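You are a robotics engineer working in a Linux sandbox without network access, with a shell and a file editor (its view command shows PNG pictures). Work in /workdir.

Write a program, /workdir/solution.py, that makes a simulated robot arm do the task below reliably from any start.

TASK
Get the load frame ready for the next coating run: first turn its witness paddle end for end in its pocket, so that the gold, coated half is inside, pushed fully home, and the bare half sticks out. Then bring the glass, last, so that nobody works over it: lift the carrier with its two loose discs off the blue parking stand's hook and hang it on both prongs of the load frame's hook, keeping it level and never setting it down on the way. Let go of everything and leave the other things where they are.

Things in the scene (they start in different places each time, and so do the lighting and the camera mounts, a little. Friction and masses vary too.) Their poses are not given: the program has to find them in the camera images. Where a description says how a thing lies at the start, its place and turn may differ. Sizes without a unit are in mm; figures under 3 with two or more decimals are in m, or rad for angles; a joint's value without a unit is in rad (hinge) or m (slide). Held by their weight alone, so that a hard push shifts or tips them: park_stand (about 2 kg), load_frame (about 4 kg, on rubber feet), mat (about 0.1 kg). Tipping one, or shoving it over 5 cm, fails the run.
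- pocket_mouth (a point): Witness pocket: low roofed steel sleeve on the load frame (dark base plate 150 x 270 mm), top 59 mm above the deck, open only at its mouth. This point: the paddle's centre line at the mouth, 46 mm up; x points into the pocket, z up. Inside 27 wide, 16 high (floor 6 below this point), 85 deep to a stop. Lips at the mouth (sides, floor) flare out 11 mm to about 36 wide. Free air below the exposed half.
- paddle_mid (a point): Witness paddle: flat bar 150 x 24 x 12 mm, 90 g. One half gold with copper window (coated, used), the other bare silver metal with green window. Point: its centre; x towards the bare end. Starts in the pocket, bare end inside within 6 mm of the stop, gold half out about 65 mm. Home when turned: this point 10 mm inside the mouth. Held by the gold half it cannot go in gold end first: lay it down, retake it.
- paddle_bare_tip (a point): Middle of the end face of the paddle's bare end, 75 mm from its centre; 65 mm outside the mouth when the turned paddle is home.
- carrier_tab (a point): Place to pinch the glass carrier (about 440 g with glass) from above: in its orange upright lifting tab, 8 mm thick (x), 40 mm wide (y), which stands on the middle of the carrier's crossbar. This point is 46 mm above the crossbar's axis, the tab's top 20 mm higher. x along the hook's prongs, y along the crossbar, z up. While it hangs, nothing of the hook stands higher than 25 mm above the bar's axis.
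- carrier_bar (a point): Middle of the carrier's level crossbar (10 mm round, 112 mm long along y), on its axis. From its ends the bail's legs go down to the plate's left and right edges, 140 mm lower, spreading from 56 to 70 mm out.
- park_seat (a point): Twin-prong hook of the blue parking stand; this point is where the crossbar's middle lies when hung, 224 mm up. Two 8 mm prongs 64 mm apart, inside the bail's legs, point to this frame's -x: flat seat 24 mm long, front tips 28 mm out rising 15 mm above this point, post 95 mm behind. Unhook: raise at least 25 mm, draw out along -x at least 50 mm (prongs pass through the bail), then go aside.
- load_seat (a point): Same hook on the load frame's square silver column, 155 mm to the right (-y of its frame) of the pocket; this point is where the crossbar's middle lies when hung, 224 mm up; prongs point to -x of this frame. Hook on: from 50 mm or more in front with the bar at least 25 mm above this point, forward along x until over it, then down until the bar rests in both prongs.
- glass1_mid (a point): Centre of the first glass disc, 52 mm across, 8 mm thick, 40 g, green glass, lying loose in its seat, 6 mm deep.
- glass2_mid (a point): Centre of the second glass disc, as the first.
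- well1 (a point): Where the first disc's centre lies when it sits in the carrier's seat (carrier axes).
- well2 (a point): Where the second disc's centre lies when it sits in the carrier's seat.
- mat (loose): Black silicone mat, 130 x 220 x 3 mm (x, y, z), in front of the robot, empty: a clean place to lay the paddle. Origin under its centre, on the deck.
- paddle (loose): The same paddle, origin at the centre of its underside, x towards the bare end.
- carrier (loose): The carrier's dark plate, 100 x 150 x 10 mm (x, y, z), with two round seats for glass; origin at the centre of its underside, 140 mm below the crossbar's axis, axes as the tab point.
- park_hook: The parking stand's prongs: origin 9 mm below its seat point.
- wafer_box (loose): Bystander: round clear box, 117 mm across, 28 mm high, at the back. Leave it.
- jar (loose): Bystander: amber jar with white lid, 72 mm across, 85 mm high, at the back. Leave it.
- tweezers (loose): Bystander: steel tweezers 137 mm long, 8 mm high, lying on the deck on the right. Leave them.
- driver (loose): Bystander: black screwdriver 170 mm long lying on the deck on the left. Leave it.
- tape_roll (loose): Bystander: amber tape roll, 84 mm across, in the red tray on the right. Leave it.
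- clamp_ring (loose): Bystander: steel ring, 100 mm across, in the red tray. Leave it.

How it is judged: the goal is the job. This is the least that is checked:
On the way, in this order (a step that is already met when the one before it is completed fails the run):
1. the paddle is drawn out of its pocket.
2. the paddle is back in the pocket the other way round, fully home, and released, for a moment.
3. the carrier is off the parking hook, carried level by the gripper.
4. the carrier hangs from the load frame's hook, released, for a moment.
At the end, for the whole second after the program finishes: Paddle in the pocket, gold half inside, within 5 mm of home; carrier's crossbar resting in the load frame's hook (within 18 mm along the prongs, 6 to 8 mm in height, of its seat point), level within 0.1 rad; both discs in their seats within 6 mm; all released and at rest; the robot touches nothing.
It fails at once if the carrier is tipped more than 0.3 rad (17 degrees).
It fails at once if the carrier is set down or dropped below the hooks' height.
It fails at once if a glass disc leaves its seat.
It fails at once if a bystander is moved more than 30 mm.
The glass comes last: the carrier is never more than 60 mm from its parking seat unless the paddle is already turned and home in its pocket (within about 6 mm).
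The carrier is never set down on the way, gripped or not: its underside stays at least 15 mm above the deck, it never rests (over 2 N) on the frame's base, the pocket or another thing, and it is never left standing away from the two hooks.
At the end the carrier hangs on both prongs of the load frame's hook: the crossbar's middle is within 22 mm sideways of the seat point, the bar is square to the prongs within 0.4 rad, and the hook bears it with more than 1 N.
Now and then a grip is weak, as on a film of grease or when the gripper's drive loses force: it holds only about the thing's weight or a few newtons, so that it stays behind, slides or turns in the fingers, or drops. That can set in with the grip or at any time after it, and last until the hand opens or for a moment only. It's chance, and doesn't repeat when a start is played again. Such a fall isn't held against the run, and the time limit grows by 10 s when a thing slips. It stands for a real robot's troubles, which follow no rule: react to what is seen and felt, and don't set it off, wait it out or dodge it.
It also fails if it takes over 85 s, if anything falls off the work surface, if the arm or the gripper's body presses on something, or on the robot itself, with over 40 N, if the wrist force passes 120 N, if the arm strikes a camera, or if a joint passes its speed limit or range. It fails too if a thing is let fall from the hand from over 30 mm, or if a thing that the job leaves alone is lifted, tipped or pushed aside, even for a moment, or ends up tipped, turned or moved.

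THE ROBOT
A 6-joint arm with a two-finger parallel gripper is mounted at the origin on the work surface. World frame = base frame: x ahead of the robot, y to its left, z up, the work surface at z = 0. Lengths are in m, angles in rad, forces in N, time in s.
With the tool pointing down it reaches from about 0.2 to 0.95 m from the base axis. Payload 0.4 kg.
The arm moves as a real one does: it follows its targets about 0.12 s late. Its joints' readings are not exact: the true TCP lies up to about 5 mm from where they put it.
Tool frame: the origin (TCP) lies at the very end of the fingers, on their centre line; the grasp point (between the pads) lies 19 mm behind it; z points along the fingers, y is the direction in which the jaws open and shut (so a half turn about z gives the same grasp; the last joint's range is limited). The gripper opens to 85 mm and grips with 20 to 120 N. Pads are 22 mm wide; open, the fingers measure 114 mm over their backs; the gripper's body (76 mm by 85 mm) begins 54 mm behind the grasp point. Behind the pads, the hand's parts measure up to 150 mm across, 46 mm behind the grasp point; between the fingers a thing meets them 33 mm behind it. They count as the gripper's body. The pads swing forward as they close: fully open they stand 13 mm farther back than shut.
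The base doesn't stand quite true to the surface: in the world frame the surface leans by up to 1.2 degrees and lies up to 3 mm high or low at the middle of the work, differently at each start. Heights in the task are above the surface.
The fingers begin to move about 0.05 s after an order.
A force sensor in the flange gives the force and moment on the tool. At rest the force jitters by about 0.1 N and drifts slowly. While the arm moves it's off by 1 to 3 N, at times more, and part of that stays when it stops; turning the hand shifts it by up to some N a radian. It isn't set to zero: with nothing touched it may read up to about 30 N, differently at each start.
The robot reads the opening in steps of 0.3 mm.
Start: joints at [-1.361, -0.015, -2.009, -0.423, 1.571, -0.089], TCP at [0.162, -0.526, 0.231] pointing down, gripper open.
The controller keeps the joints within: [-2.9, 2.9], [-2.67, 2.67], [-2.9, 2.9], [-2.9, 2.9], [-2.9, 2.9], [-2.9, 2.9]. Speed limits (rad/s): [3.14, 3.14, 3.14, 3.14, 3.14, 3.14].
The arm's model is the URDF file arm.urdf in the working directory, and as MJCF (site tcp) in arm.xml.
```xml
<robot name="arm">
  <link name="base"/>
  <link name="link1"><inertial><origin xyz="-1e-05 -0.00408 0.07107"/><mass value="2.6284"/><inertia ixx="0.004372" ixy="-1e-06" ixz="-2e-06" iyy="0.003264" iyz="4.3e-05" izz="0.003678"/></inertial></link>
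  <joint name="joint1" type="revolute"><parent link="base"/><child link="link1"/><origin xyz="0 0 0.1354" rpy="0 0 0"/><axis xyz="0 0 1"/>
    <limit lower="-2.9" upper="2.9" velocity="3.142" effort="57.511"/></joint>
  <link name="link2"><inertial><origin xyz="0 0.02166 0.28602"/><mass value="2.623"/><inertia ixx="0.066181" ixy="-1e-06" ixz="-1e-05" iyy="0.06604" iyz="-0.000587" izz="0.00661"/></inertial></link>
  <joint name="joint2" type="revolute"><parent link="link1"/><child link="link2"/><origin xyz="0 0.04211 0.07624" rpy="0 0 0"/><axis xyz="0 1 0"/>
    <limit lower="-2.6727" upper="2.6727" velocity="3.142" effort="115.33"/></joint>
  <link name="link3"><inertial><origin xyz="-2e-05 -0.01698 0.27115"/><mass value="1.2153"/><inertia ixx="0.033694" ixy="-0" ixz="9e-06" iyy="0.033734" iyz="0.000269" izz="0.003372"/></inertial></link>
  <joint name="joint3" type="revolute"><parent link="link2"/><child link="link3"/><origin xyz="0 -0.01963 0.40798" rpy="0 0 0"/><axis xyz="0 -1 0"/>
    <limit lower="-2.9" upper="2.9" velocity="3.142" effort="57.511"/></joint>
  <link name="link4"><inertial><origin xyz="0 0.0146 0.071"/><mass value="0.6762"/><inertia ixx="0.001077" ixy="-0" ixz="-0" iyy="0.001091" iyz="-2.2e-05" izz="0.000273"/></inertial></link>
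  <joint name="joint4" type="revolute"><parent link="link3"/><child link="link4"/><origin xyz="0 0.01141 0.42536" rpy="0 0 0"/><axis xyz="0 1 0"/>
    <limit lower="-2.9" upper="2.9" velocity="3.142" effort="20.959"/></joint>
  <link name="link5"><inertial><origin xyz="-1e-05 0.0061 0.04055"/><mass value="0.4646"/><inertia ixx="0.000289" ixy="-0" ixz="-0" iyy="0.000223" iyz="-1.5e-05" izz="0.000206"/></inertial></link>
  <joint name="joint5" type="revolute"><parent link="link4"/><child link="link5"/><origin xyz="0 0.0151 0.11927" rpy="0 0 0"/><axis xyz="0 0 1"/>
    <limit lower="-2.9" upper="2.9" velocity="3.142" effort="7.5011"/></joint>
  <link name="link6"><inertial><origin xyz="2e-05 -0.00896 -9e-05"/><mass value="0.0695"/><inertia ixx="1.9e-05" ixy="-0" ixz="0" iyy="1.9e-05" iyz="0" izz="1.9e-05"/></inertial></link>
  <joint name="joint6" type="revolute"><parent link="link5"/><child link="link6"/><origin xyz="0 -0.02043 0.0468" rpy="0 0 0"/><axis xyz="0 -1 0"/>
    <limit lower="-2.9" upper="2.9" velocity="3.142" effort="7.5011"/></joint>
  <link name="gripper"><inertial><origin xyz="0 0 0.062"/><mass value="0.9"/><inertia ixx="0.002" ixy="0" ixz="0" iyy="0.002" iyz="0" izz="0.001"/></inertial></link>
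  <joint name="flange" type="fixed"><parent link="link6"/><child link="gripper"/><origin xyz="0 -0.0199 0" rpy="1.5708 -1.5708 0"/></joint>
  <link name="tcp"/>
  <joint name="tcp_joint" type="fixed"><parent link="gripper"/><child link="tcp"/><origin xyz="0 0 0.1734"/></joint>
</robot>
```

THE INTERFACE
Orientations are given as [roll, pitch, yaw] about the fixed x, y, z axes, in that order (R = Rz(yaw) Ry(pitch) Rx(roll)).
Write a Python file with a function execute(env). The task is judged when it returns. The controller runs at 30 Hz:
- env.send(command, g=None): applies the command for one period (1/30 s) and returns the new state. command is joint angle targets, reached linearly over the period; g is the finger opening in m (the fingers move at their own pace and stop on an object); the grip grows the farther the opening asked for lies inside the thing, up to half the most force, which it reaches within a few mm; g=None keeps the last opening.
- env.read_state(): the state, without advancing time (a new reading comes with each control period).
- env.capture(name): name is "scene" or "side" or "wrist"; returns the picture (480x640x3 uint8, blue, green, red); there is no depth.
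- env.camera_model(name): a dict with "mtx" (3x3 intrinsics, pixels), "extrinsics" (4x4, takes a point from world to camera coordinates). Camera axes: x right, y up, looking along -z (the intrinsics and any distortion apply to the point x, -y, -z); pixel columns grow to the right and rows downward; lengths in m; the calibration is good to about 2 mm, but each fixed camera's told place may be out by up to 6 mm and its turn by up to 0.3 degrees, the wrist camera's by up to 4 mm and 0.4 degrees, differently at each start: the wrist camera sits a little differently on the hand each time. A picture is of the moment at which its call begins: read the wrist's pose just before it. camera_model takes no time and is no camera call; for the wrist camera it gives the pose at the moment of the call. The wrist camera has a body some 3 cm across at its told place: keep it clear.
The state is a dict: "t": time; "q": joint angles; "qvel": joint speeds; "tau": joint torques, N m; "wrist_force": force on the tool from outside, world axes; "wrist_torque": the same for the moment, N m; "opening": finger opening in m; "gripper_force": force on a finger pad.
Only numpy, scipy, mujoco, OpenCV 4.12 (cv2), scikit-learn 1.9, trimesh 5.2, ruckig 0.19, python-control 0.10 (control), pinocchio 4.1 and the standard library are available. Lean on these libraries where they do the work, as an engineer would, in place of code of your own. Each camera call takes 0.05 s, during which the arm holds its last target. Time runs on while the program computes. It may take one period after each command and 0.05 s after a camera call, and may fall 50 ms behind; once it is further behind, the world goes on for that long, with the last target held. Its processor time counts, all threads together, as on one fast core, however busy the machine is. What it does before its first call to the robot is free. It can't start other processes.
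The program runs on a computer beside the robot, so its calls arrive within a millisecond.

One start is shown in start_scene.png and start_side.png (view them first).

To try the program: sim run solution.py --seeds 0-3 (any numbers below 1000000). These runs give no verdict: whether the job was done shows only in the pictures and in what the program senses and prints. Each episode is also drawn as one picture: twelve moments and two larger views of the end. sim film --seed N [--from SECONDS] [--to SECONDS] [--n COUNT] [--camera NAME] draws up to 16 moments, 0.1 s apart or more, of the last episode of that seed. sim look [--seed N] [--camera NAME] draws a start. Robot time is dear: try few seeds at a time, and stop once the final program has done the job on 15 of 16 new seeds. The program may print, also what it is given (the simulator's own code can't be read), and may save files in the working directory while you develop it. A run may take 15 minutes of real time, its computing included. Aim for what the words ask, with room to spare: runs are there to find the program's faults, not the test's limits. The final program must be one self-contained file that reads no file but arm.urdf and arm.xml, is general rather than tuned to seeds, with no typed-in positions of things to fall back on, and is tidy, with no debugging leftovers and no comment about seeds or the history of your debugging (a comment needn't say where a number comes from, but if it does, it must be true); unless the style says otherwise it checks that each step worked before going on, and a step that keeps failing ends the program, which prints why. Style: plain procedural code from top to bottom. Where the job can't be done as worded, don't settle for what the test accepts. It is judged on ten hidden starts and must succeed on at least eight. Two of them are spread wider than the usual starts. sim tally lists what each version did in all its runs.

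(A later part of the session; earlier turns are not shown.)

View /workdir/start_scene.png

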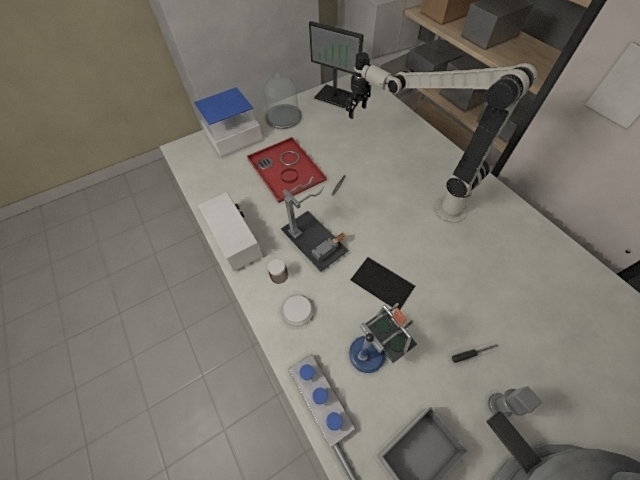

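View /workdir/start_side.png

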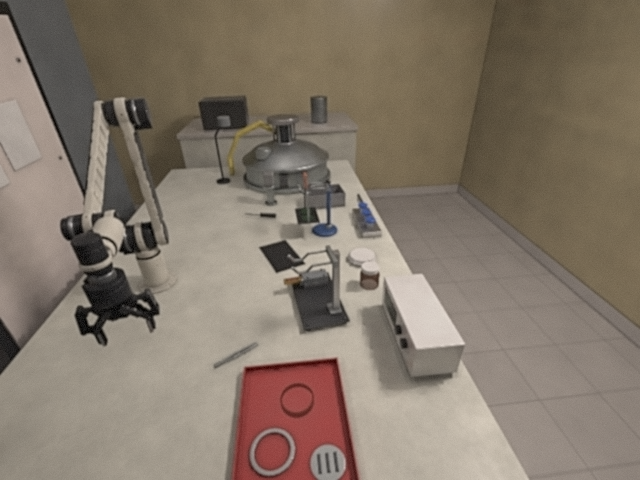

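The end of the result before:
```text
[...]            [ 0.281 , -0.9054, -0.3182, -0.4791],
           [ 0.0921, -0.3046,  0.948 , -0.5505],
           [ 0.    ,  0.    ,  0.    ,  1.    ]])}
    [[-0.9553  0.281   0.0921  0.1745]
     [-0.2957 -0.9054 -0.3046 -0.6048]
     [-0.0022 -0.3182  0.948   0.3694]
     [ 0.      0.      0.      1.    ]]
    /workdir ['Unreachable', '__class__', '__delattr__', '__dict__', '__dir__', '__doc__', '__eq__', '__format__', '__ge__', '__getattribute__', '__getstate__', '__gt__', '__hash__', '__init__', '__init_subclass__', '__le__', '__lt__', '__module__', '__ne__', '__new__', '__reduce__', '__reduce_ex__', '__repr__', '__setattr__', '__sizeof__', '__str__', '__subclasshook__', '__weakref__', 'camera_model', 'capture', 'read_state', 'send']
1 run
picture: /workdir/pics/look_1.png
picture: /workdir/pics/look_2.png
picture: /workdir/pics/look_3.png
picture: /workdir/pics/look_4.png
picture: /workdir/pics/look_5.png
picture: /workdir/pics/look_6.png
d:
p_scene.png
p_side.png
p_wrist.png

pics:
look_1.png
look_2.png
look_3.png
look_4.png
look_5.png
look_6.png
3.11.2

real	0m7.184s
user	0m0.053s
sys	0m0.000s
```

```bash
cd /workdir; python -c "
import cv2,numpy as np
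I=[cv2.imread(f'pics/look_{i}.png') for i in range(1,7)]
print(I[0].shape)
cv2.imwrite('d/m.png',np.vstack([np.hstack(I[:3]),np.hstack(I[3:])]))
a=cv2.imread('d/p_scene.png')[160:400,240:480];b=cv2.imread('d/p_side.png')[140:380,200:440]
cv2.imwrite('d/z.png',cv2.resize(np.hstack([a,b]),None,fx=4,fy=4,interpolation=cv2.INTER_CUBIC))
"
```

View /workdir/d/m.png

View /workdir/d/z.png

View /workdir/d/p_wrist.png

```text
(480, 640, 3)
```

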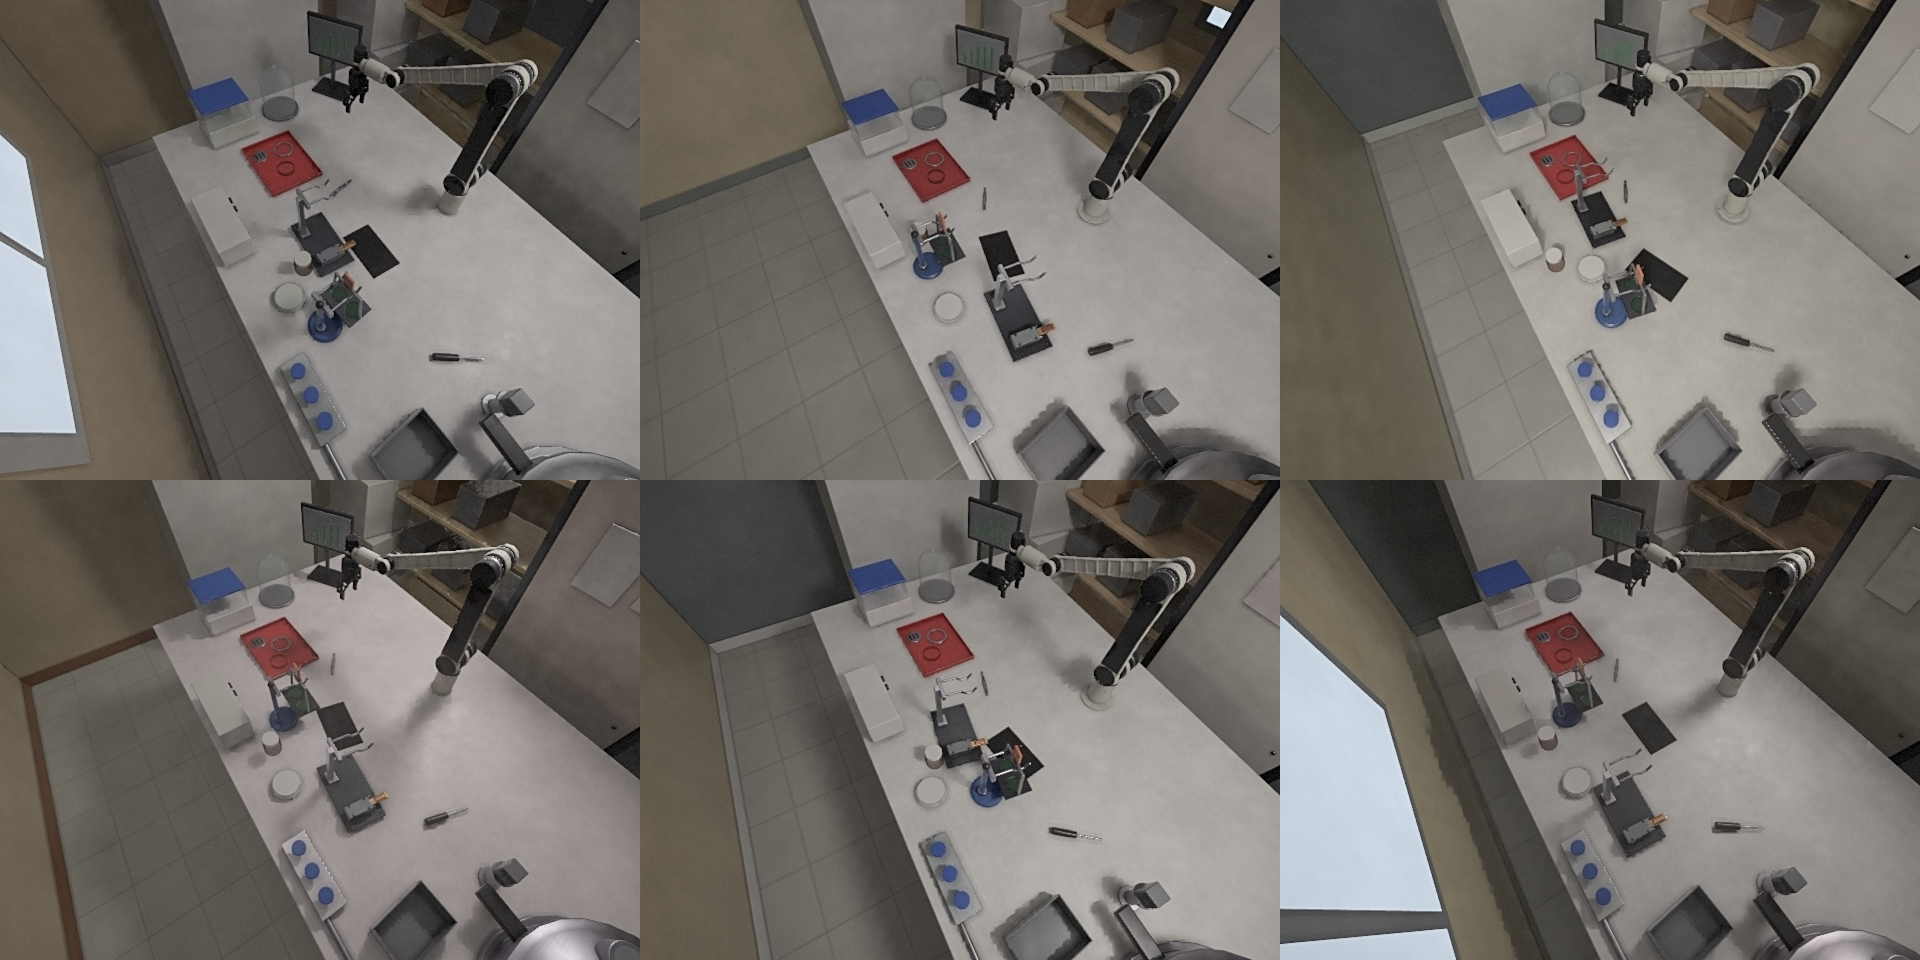

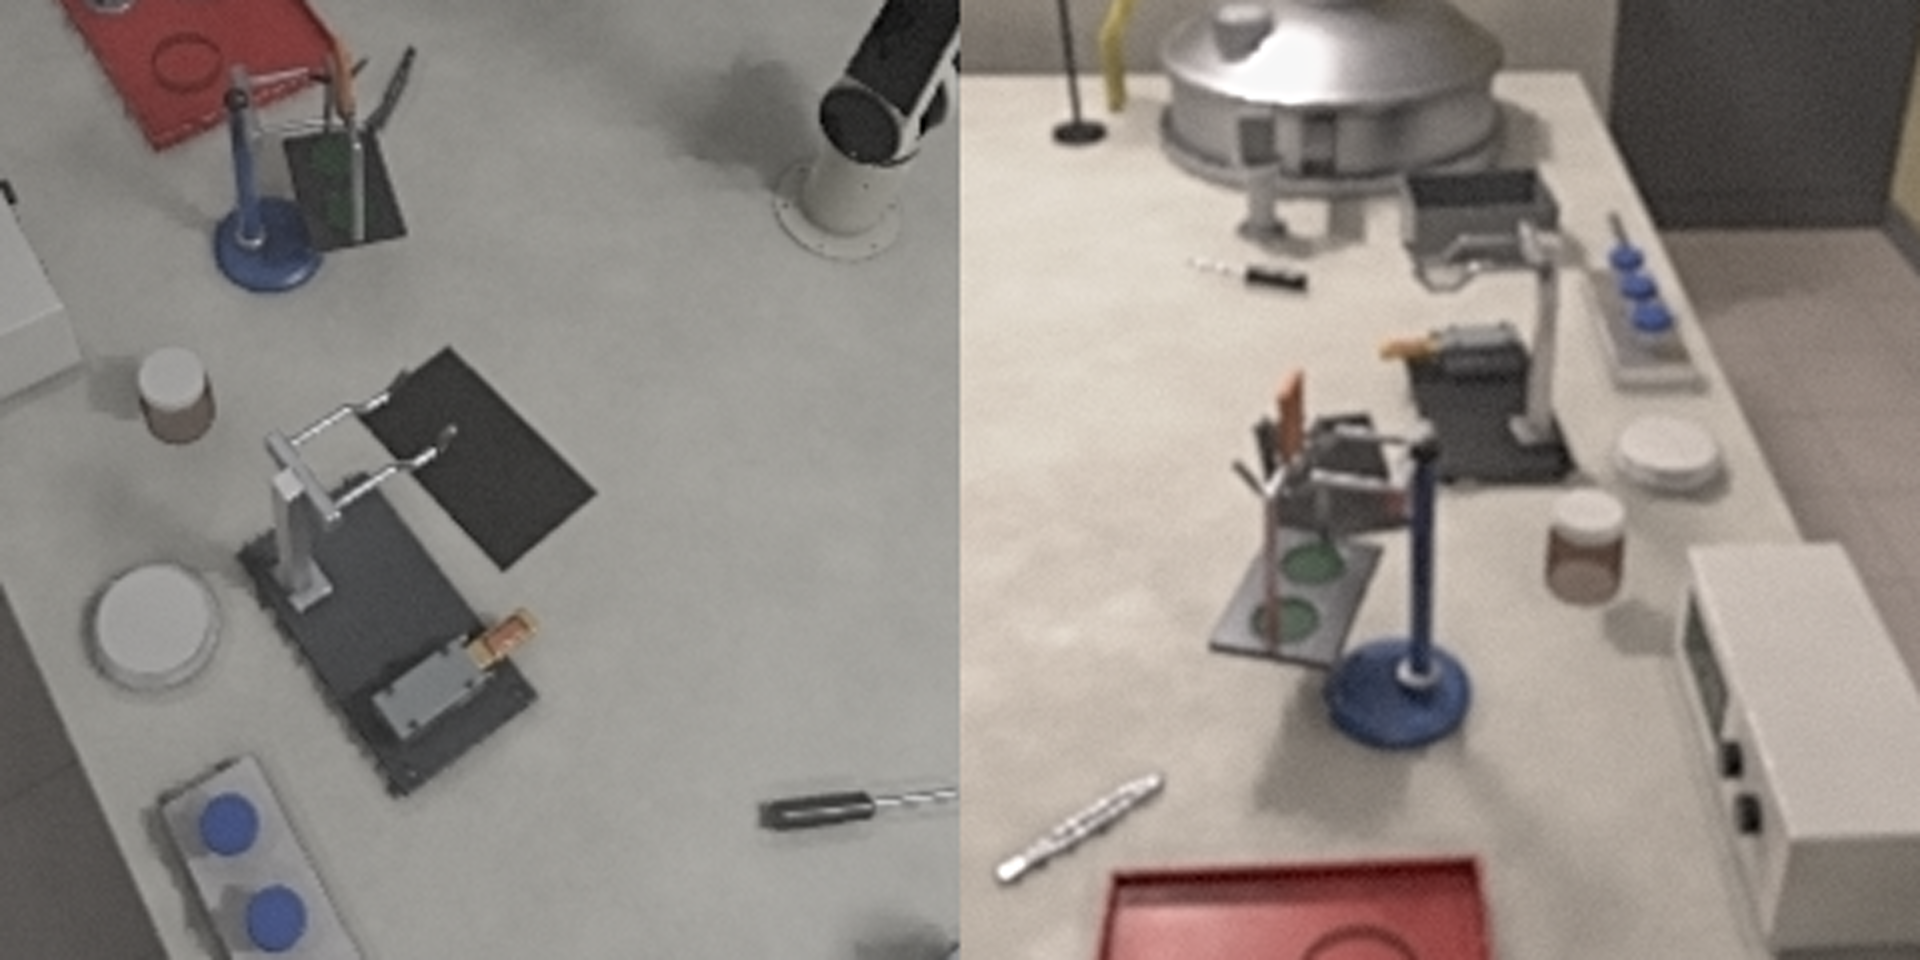

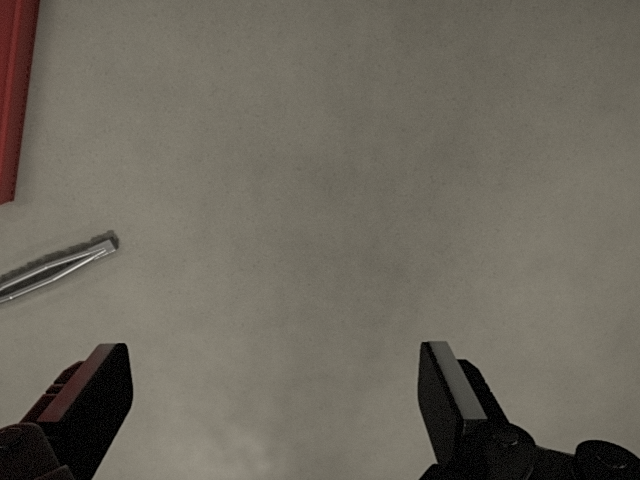

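```bash
cd /workdir; cat > base.py <<'E'
import numpy as np, cv2, mujoco, pickle, time
from scipy.spatial.transform import Rotation as Rot
from ruckig import Ruckig, InputParameter, Trajectory
np.set_printoptions(precision=4,suppress=True,linewidth=160)
M=mujoco.MjModel.from_xml_path('arm.xml'); D=mujoco.MjData(M)
def fk(q):
    D.qpos[:]=q; mujoco.mj_kinematics(M,D); T=np.eye(4); T[:3,:3]=D.site_xmat[0].reshape(3,3); T[:3,3]=D.site_xpos[0]; return T
def ik(T,q):
    q=np.array(q,float); J=np.zeros((6,6))
    for _ in range(30):
        C=fk(q); e=np.r_[T[:3,3]-C[:3,3],Rot.from_matrix(T[:3,:3]@C[:3,:3].T).as_rotvec()]
        if np.abs(e).max()<1e-6: break
        mujoco.mj_comPos(M,D); mujoco.mj_jacSite(M,D,J[:3],J[3:],0)
        q+=np.clip(np.linalg.solve(J.T@J+1e-6*np.eye(6),J.T@e),-.3,.3)
    return q
E
python -c "
from base import *
q=[-1.35950196, -0.0150492 , -2.01221025, -0.41894376,  1.57315347,-0.08920791]
T=fk(q);print(T)
C=np.array([[-0.9553,0.281,0.0921,0.1745],[-0.2957,-0.9054,-0.3046,-0.6048],[-0.0022,-0.3182,0.948,0.3694],[0,0,0,1]])
print(np.linalg.inv(T)@C)
for r in (.25,.35,.5,.6):
  for z in (.02,.3,.5):
    T=np.eye(4);T[:3,:3]=np.diag([1,-1,-1]);T[:3,3]=[r,0,z];print(r,z,ik(T,[0,0,-2,-.4,1.57,0]))
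"
```

```text
[[ 0.296  -0.9552  0.0008  0.1628]
 [-0.9552 -0.296   0.0078 -0.5231]
 [-0.0072 -0.003  -1.      0.2287]
 [ 0.      0.      0.      1.    ]]
[[-0.0003  0.9503  0.3114  0.0805]
 [ 1.      0.0005 -0.0007  0.0126]
 [-0.0008  0.3114 -0.9503 -0.1413]
 [ 0.      0.      0.      1.    ]]
0.25 0.02 [-0.1972 -0.3882 -2.9487 -0.9897  1.5708 -0.1972]
0.25 0.3 [-0.1972 -0.9828 -2.3745  0.1792  1.5708 -0.1972]
0.25 0.5 [-0.1972 -0.786  -1.8302  0.5266  1.5708 -0.1972]
0.35 0.02 [-0.1404  0.0038 -2.7036 -1.1366  1.5708 -0.1404]
0.35 0.3 [-0.1404 -0.6416 -2.2706 -0.0583  1.5708 -0.1404]
0.35 0.5 [-0.1404 -0.5562 -1.7525  0.3745  1.5708 -0.1404]
0.5 0.02 [-0.0981  0.2951 -2.3224 -1.0467  1.5708 -0.0981]
0.5 0.3 [-0.0981 -0.2037 -2.0056 -0.2312  1.5708 -0.0981]
0.5 0.5 [-0.0981 -0.2007 -1.5287  0.2429  1.5708 -0.0981]
0.6 0.02 [-0.0817  0.4598 -2.051  -0.94    1.5708 -0.0817]
0.6 0.3 [-0.0817  0.0486 -1.7726 -0.2504  1.5708 -0.0817]
0.6 0.5 [-0.0817  0.0421 -1.3047  0.224   1.5708 -0.0817]
```

```bash
cd /workdir; cat > probe2.py <<'E'
exec(open('base.py').read())
def pose(p):
    T=np.eye(4);T[:3,:3]=Rot.from_euler('z',p[3]).as_matrix()@Rot.from_euler('y',-p[4]).as_matrix()@np.diag([1,-1,-1]);T[:3,3]=p[:3];return T
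def execute(env):
    s=env.read_state(); q=s['q']; T=fk(q); cur=np.r_[T[:3,3],np.arctan2(T[1,0],T[0,0]),0]; shots=[]; log=[]
    def move(p,g=None):
        nonlocal q,cur
        i=InputParameter(5);i.current_position=cur;i.target_position=p;i.max_velocity=[.5,.5,.4,1.8,1];i.max_acceleration=[1.2,1.2,1.2,5,3];i.max_jerk=[8,8,8,30,20]
        t=Trajectory(5);Ruckig(5).calculate(i,t)
        for k in np.arange(1/30,t.duration+.45,1/30):
            q=ik(pose(t.at_time(min(k,t.duration))[0]),q); s=env.send(q,g); log.append((q.copy(),s))
        cur=np.array(p,float)
    def shot(n='wrist'):
        s=env.read_state();m=env.camera_model(n);shots.append(dict(name=n,q=s['q'],K=m['mtx'],E=m['extrinsics'],img=env.capture(n)));return shots[-1]
    sc=shot('scene');shot('side');shot()
    move([.25,-.45,.45,-.9,.3])
    for y in(-.2,0,.2):
        move([.48,y,.45,0,.3]);shot()
    def back(s,uv,z):
        C=np.linalg.inv(s['E']);r=np.linalg.inv(s['K'])@[*uv,1];r=C[:3,:3]@(r*[1,-1,-1]);return C[:3,3]+r*(z-C[2,3])/r[2]
    pad=back(sc,(240+505/4,160+638/4),.052);tab=back(sc,(240+343/4,160+80/4),.27);hook=back(sc,(240+400/4,160+425/4),.22)
    print(pad,tab,hook)
    for p in ([hook[0]-.03,hook[1],.36,0,0],[hook[0]-.13,hook[1],.33,0,.6],[hook[0],hook[1],.36,1.57,0],[pad[0]-.03,pad[1],.33,0,.3],[pad[0],pad[1],.2,0,0],[pad[0],pad[1],.1,0,0],[pad[0]-.08,pad[1],.1,0,.7],[pad[0]-.04,pad[1],.42,0,0],
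       [tab[0]-.03,tab[1],.42,0,0],[tab[0]-.15,tab[1],.36,0,.7],[tab[0],tab[1],.40,1.3,0],[tab[0],tab[1],.33,1.3,0]):
        move(p);shot()
    for g in(.05,.024,0):
        move(cur,g);shot()
    pickle.dump((shots,log),open('d/p2.pk','wb'))
E
sim run probe2.py --seeds 0; python -c "
from base import *
S,L=pickle.load(open('d/p2.pk','rb'))
I=[s['img'] for s in S[3:]]
print(len(I))
for k in range(3): cv2.imwrite(f'd/m{k}.png',np.vstack([np.hstack(I[6*k:6*k+3]),np.hstack(I[6*k+3:6*k+6])]))
"
```

View /workdir/d/m0.png

View /workdir/d/m1.png

View /workdir/d/m2.png

```text
seed 0: ran (27.85 s)
  peaks (forces smoothed over 0.04 s; joint_speed as a share of its limit): {'wrist_N': 2.4, 'joint_speed': 0.79}
  printed:
    [0.5979 0.2379 0.052 ] [ 0.4979 -0.2317  0.27  ] [0.6205 0.078  0.22  ]
seed 0 drawn, picture: /workdir/pics/film_2_0.png
1 run
18
```

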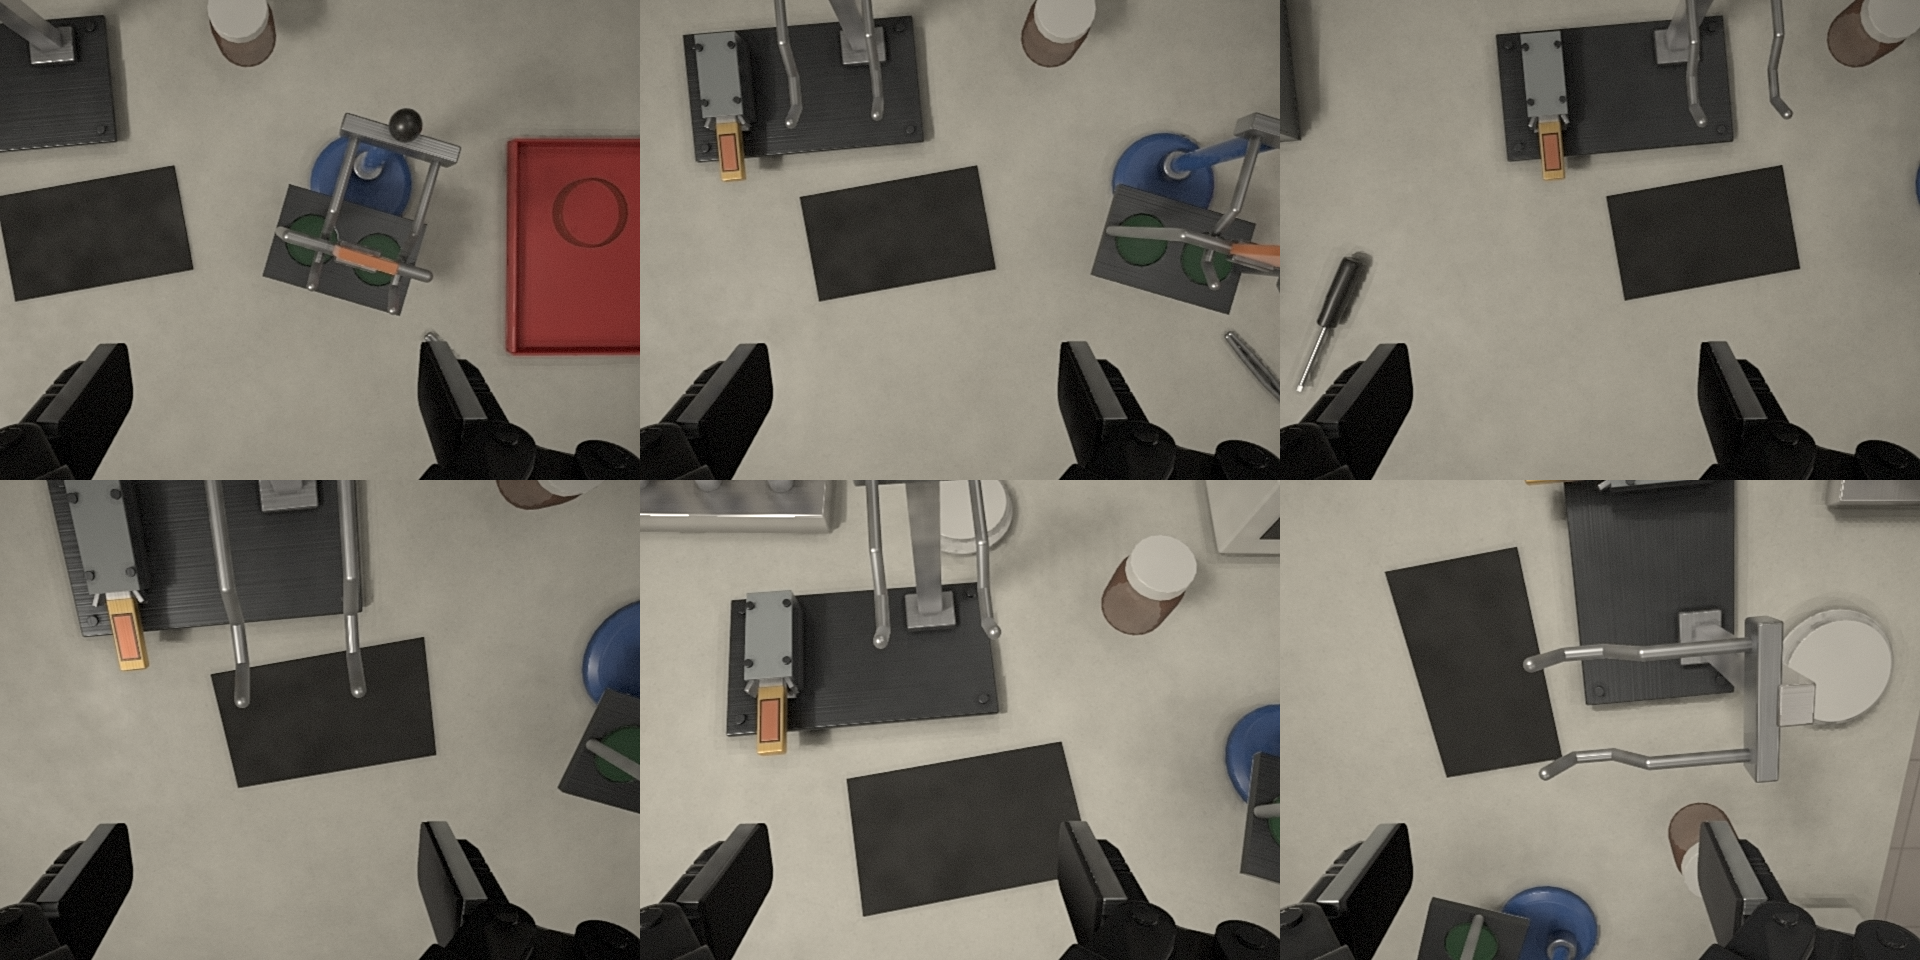

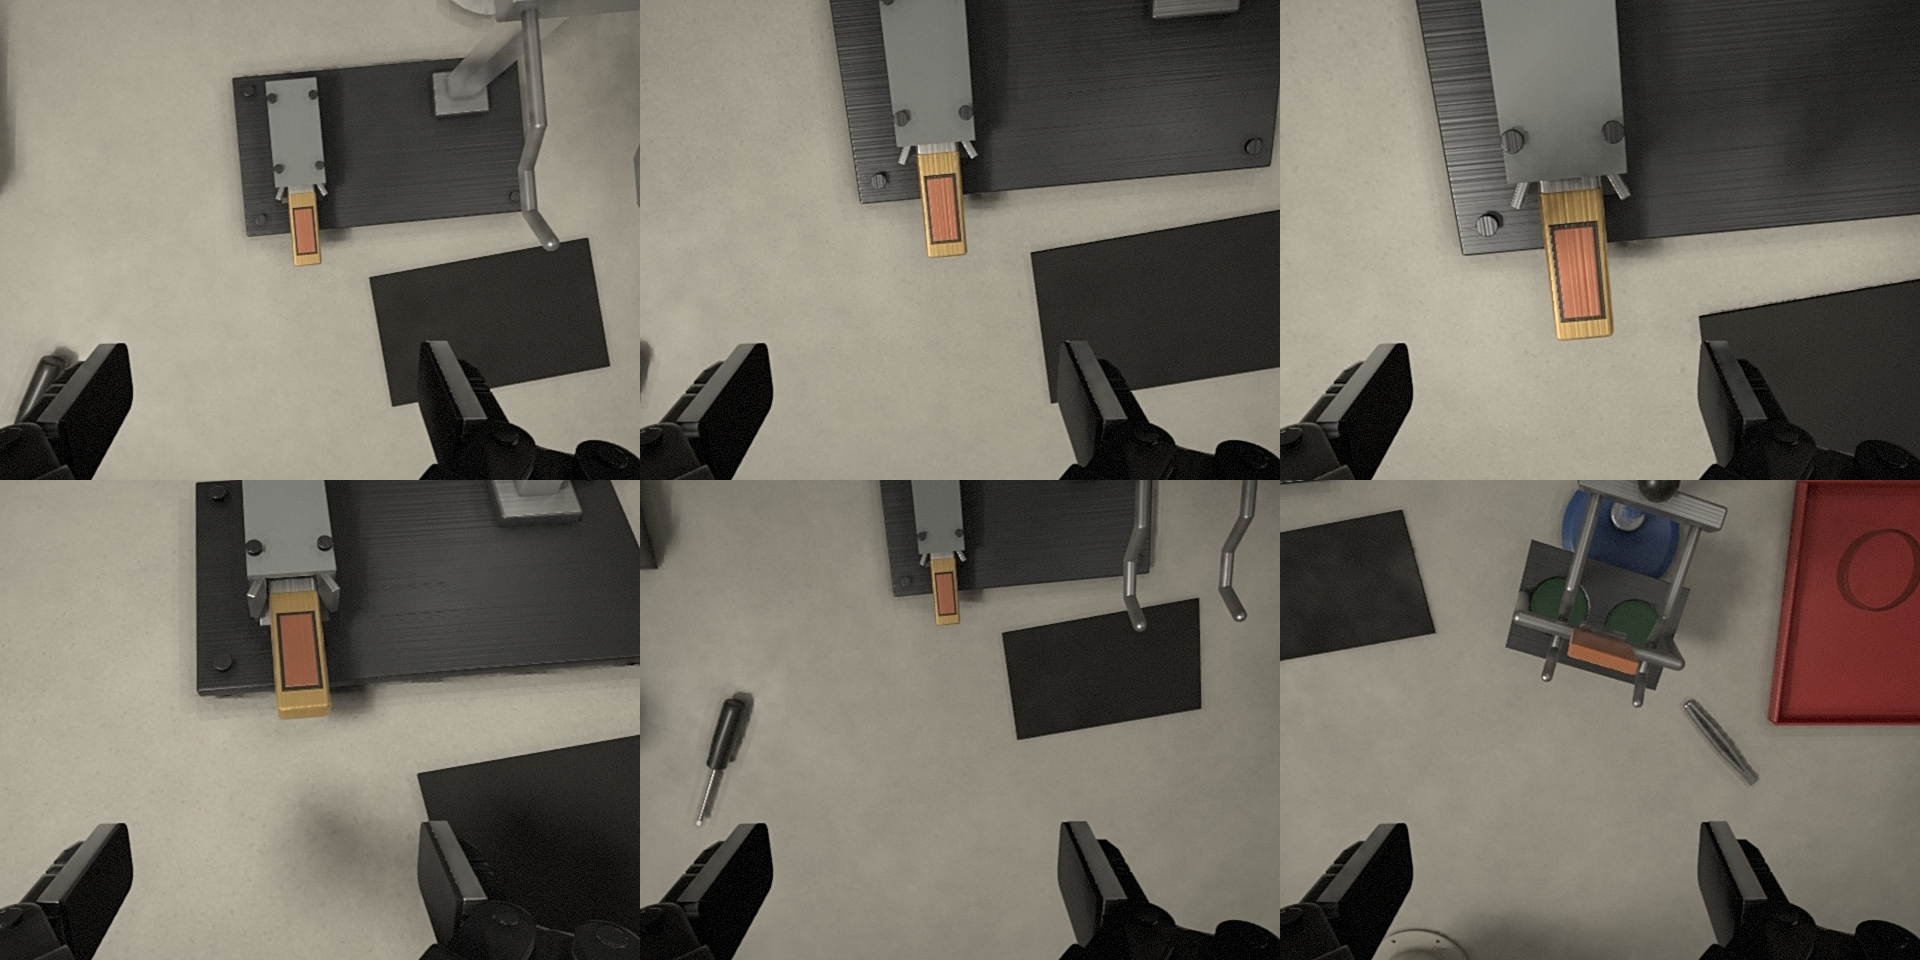

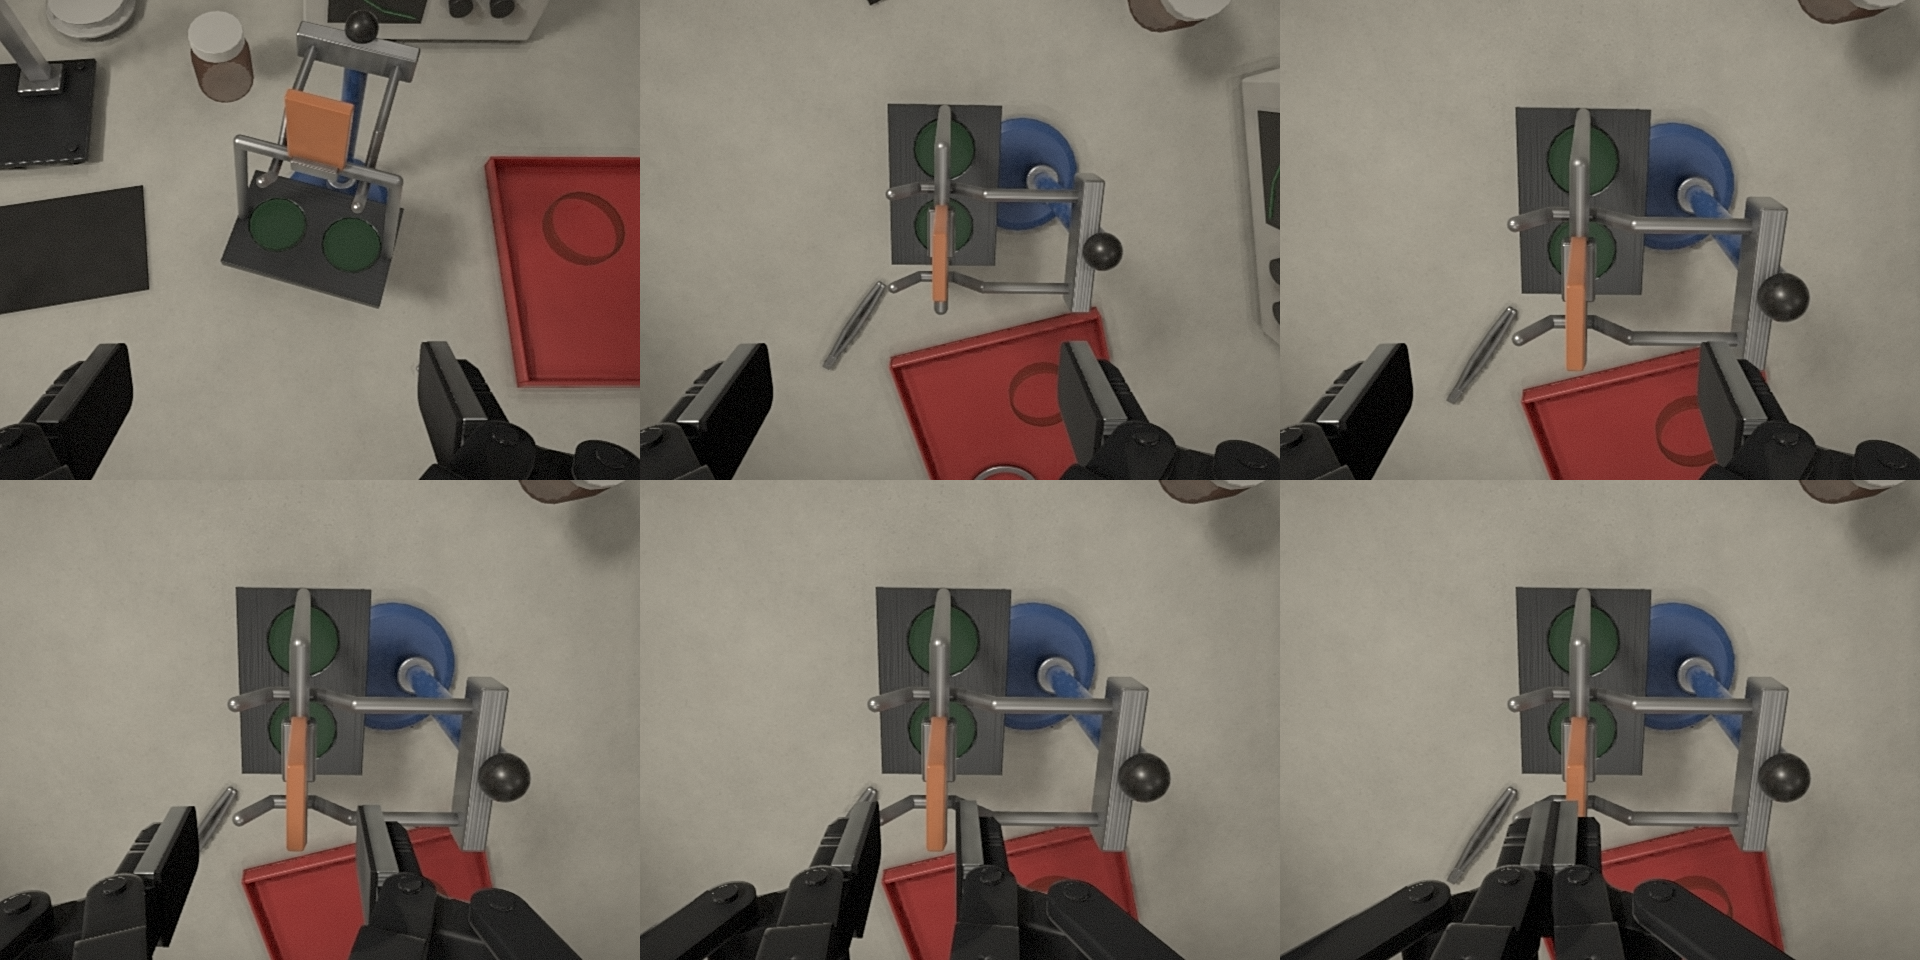

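```bash
cd /workdir; for s in $(seq 7 30); do sim look --seed $s --camera scene >/dev/null; done; python -c "
from base import *
I=[cv2.resize(cv2.imread(f'pics/look_{i}.png')[140:400,230:490],None,fx=1.25,fy=1.25) for i in range(7,31)]
cv2.imwrite('d/m.png',np.vstack([np.hstack(I[6*k:6*k+6]) for k in range(4)]))
import matplotlib.pyplot as plt
S,L=pickle.load(open('d/p2.pk','rb'))
t=[s['t'] for q,s in L]
f,a=plt.subplots(4,1,figsize=(18,12))
a[0].plot(t,[1e3*(fk(s['q'])-fk(q))[:3,3] for q,s in L]);a[0].set_ylim(-5,5);a[0].grid()
a[1].plot(t,[s['wrist_force']-L[0][1]['wrist_force'] for q,s in L])
a[2].plot(t,[s['wrist_torque']-L[0][1]['wrist_torque'] for q,s in L])
a[3].plot(t,[s['opening'] for q,s in L])
plt.savefig('d/pl.png')
for s in S[2:6]: print(np.linalg.inv(fk(s['q']))@np.linalg.inv(s['E']))
"
```

View /workdir/d/m.png

View /workdir/d/pl.png

```text
[[-0.0003  0.9503  0.3114  0.0805]
 [ 1.      0.0005 -0.0007  0.0126]
 [-0.0008  0.3114 -0.9503 -0.1413]
 [ 0.      0.      0.      1.    ]]
[[-0.0003  0.9503  0.3114  0.0805]
 [ 1.      0.0005 -0.0007  0.0126]
 [-0.0008  0.3114 -0.9503 -0.1413]
 [ 0.      0.      0.      1.    ]]
[[-0.0003  0.9503  0.3114  0.0805]
 [ 1.      0.0005 -0.0007  0.0126]
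 [-0.0008  0.3114 -0.9503 -0.1413]
 [ 0.      0.      0.      1.    ]]
[[-0.0003  0.9503  0.3114  0.0805]
 [ 1.      0.0005 -0.0007  0.0126]
 [-0.0008  0.3114 -0.9503 -0.1413]
 [ 0.      0.      0.      1.    ]]
```

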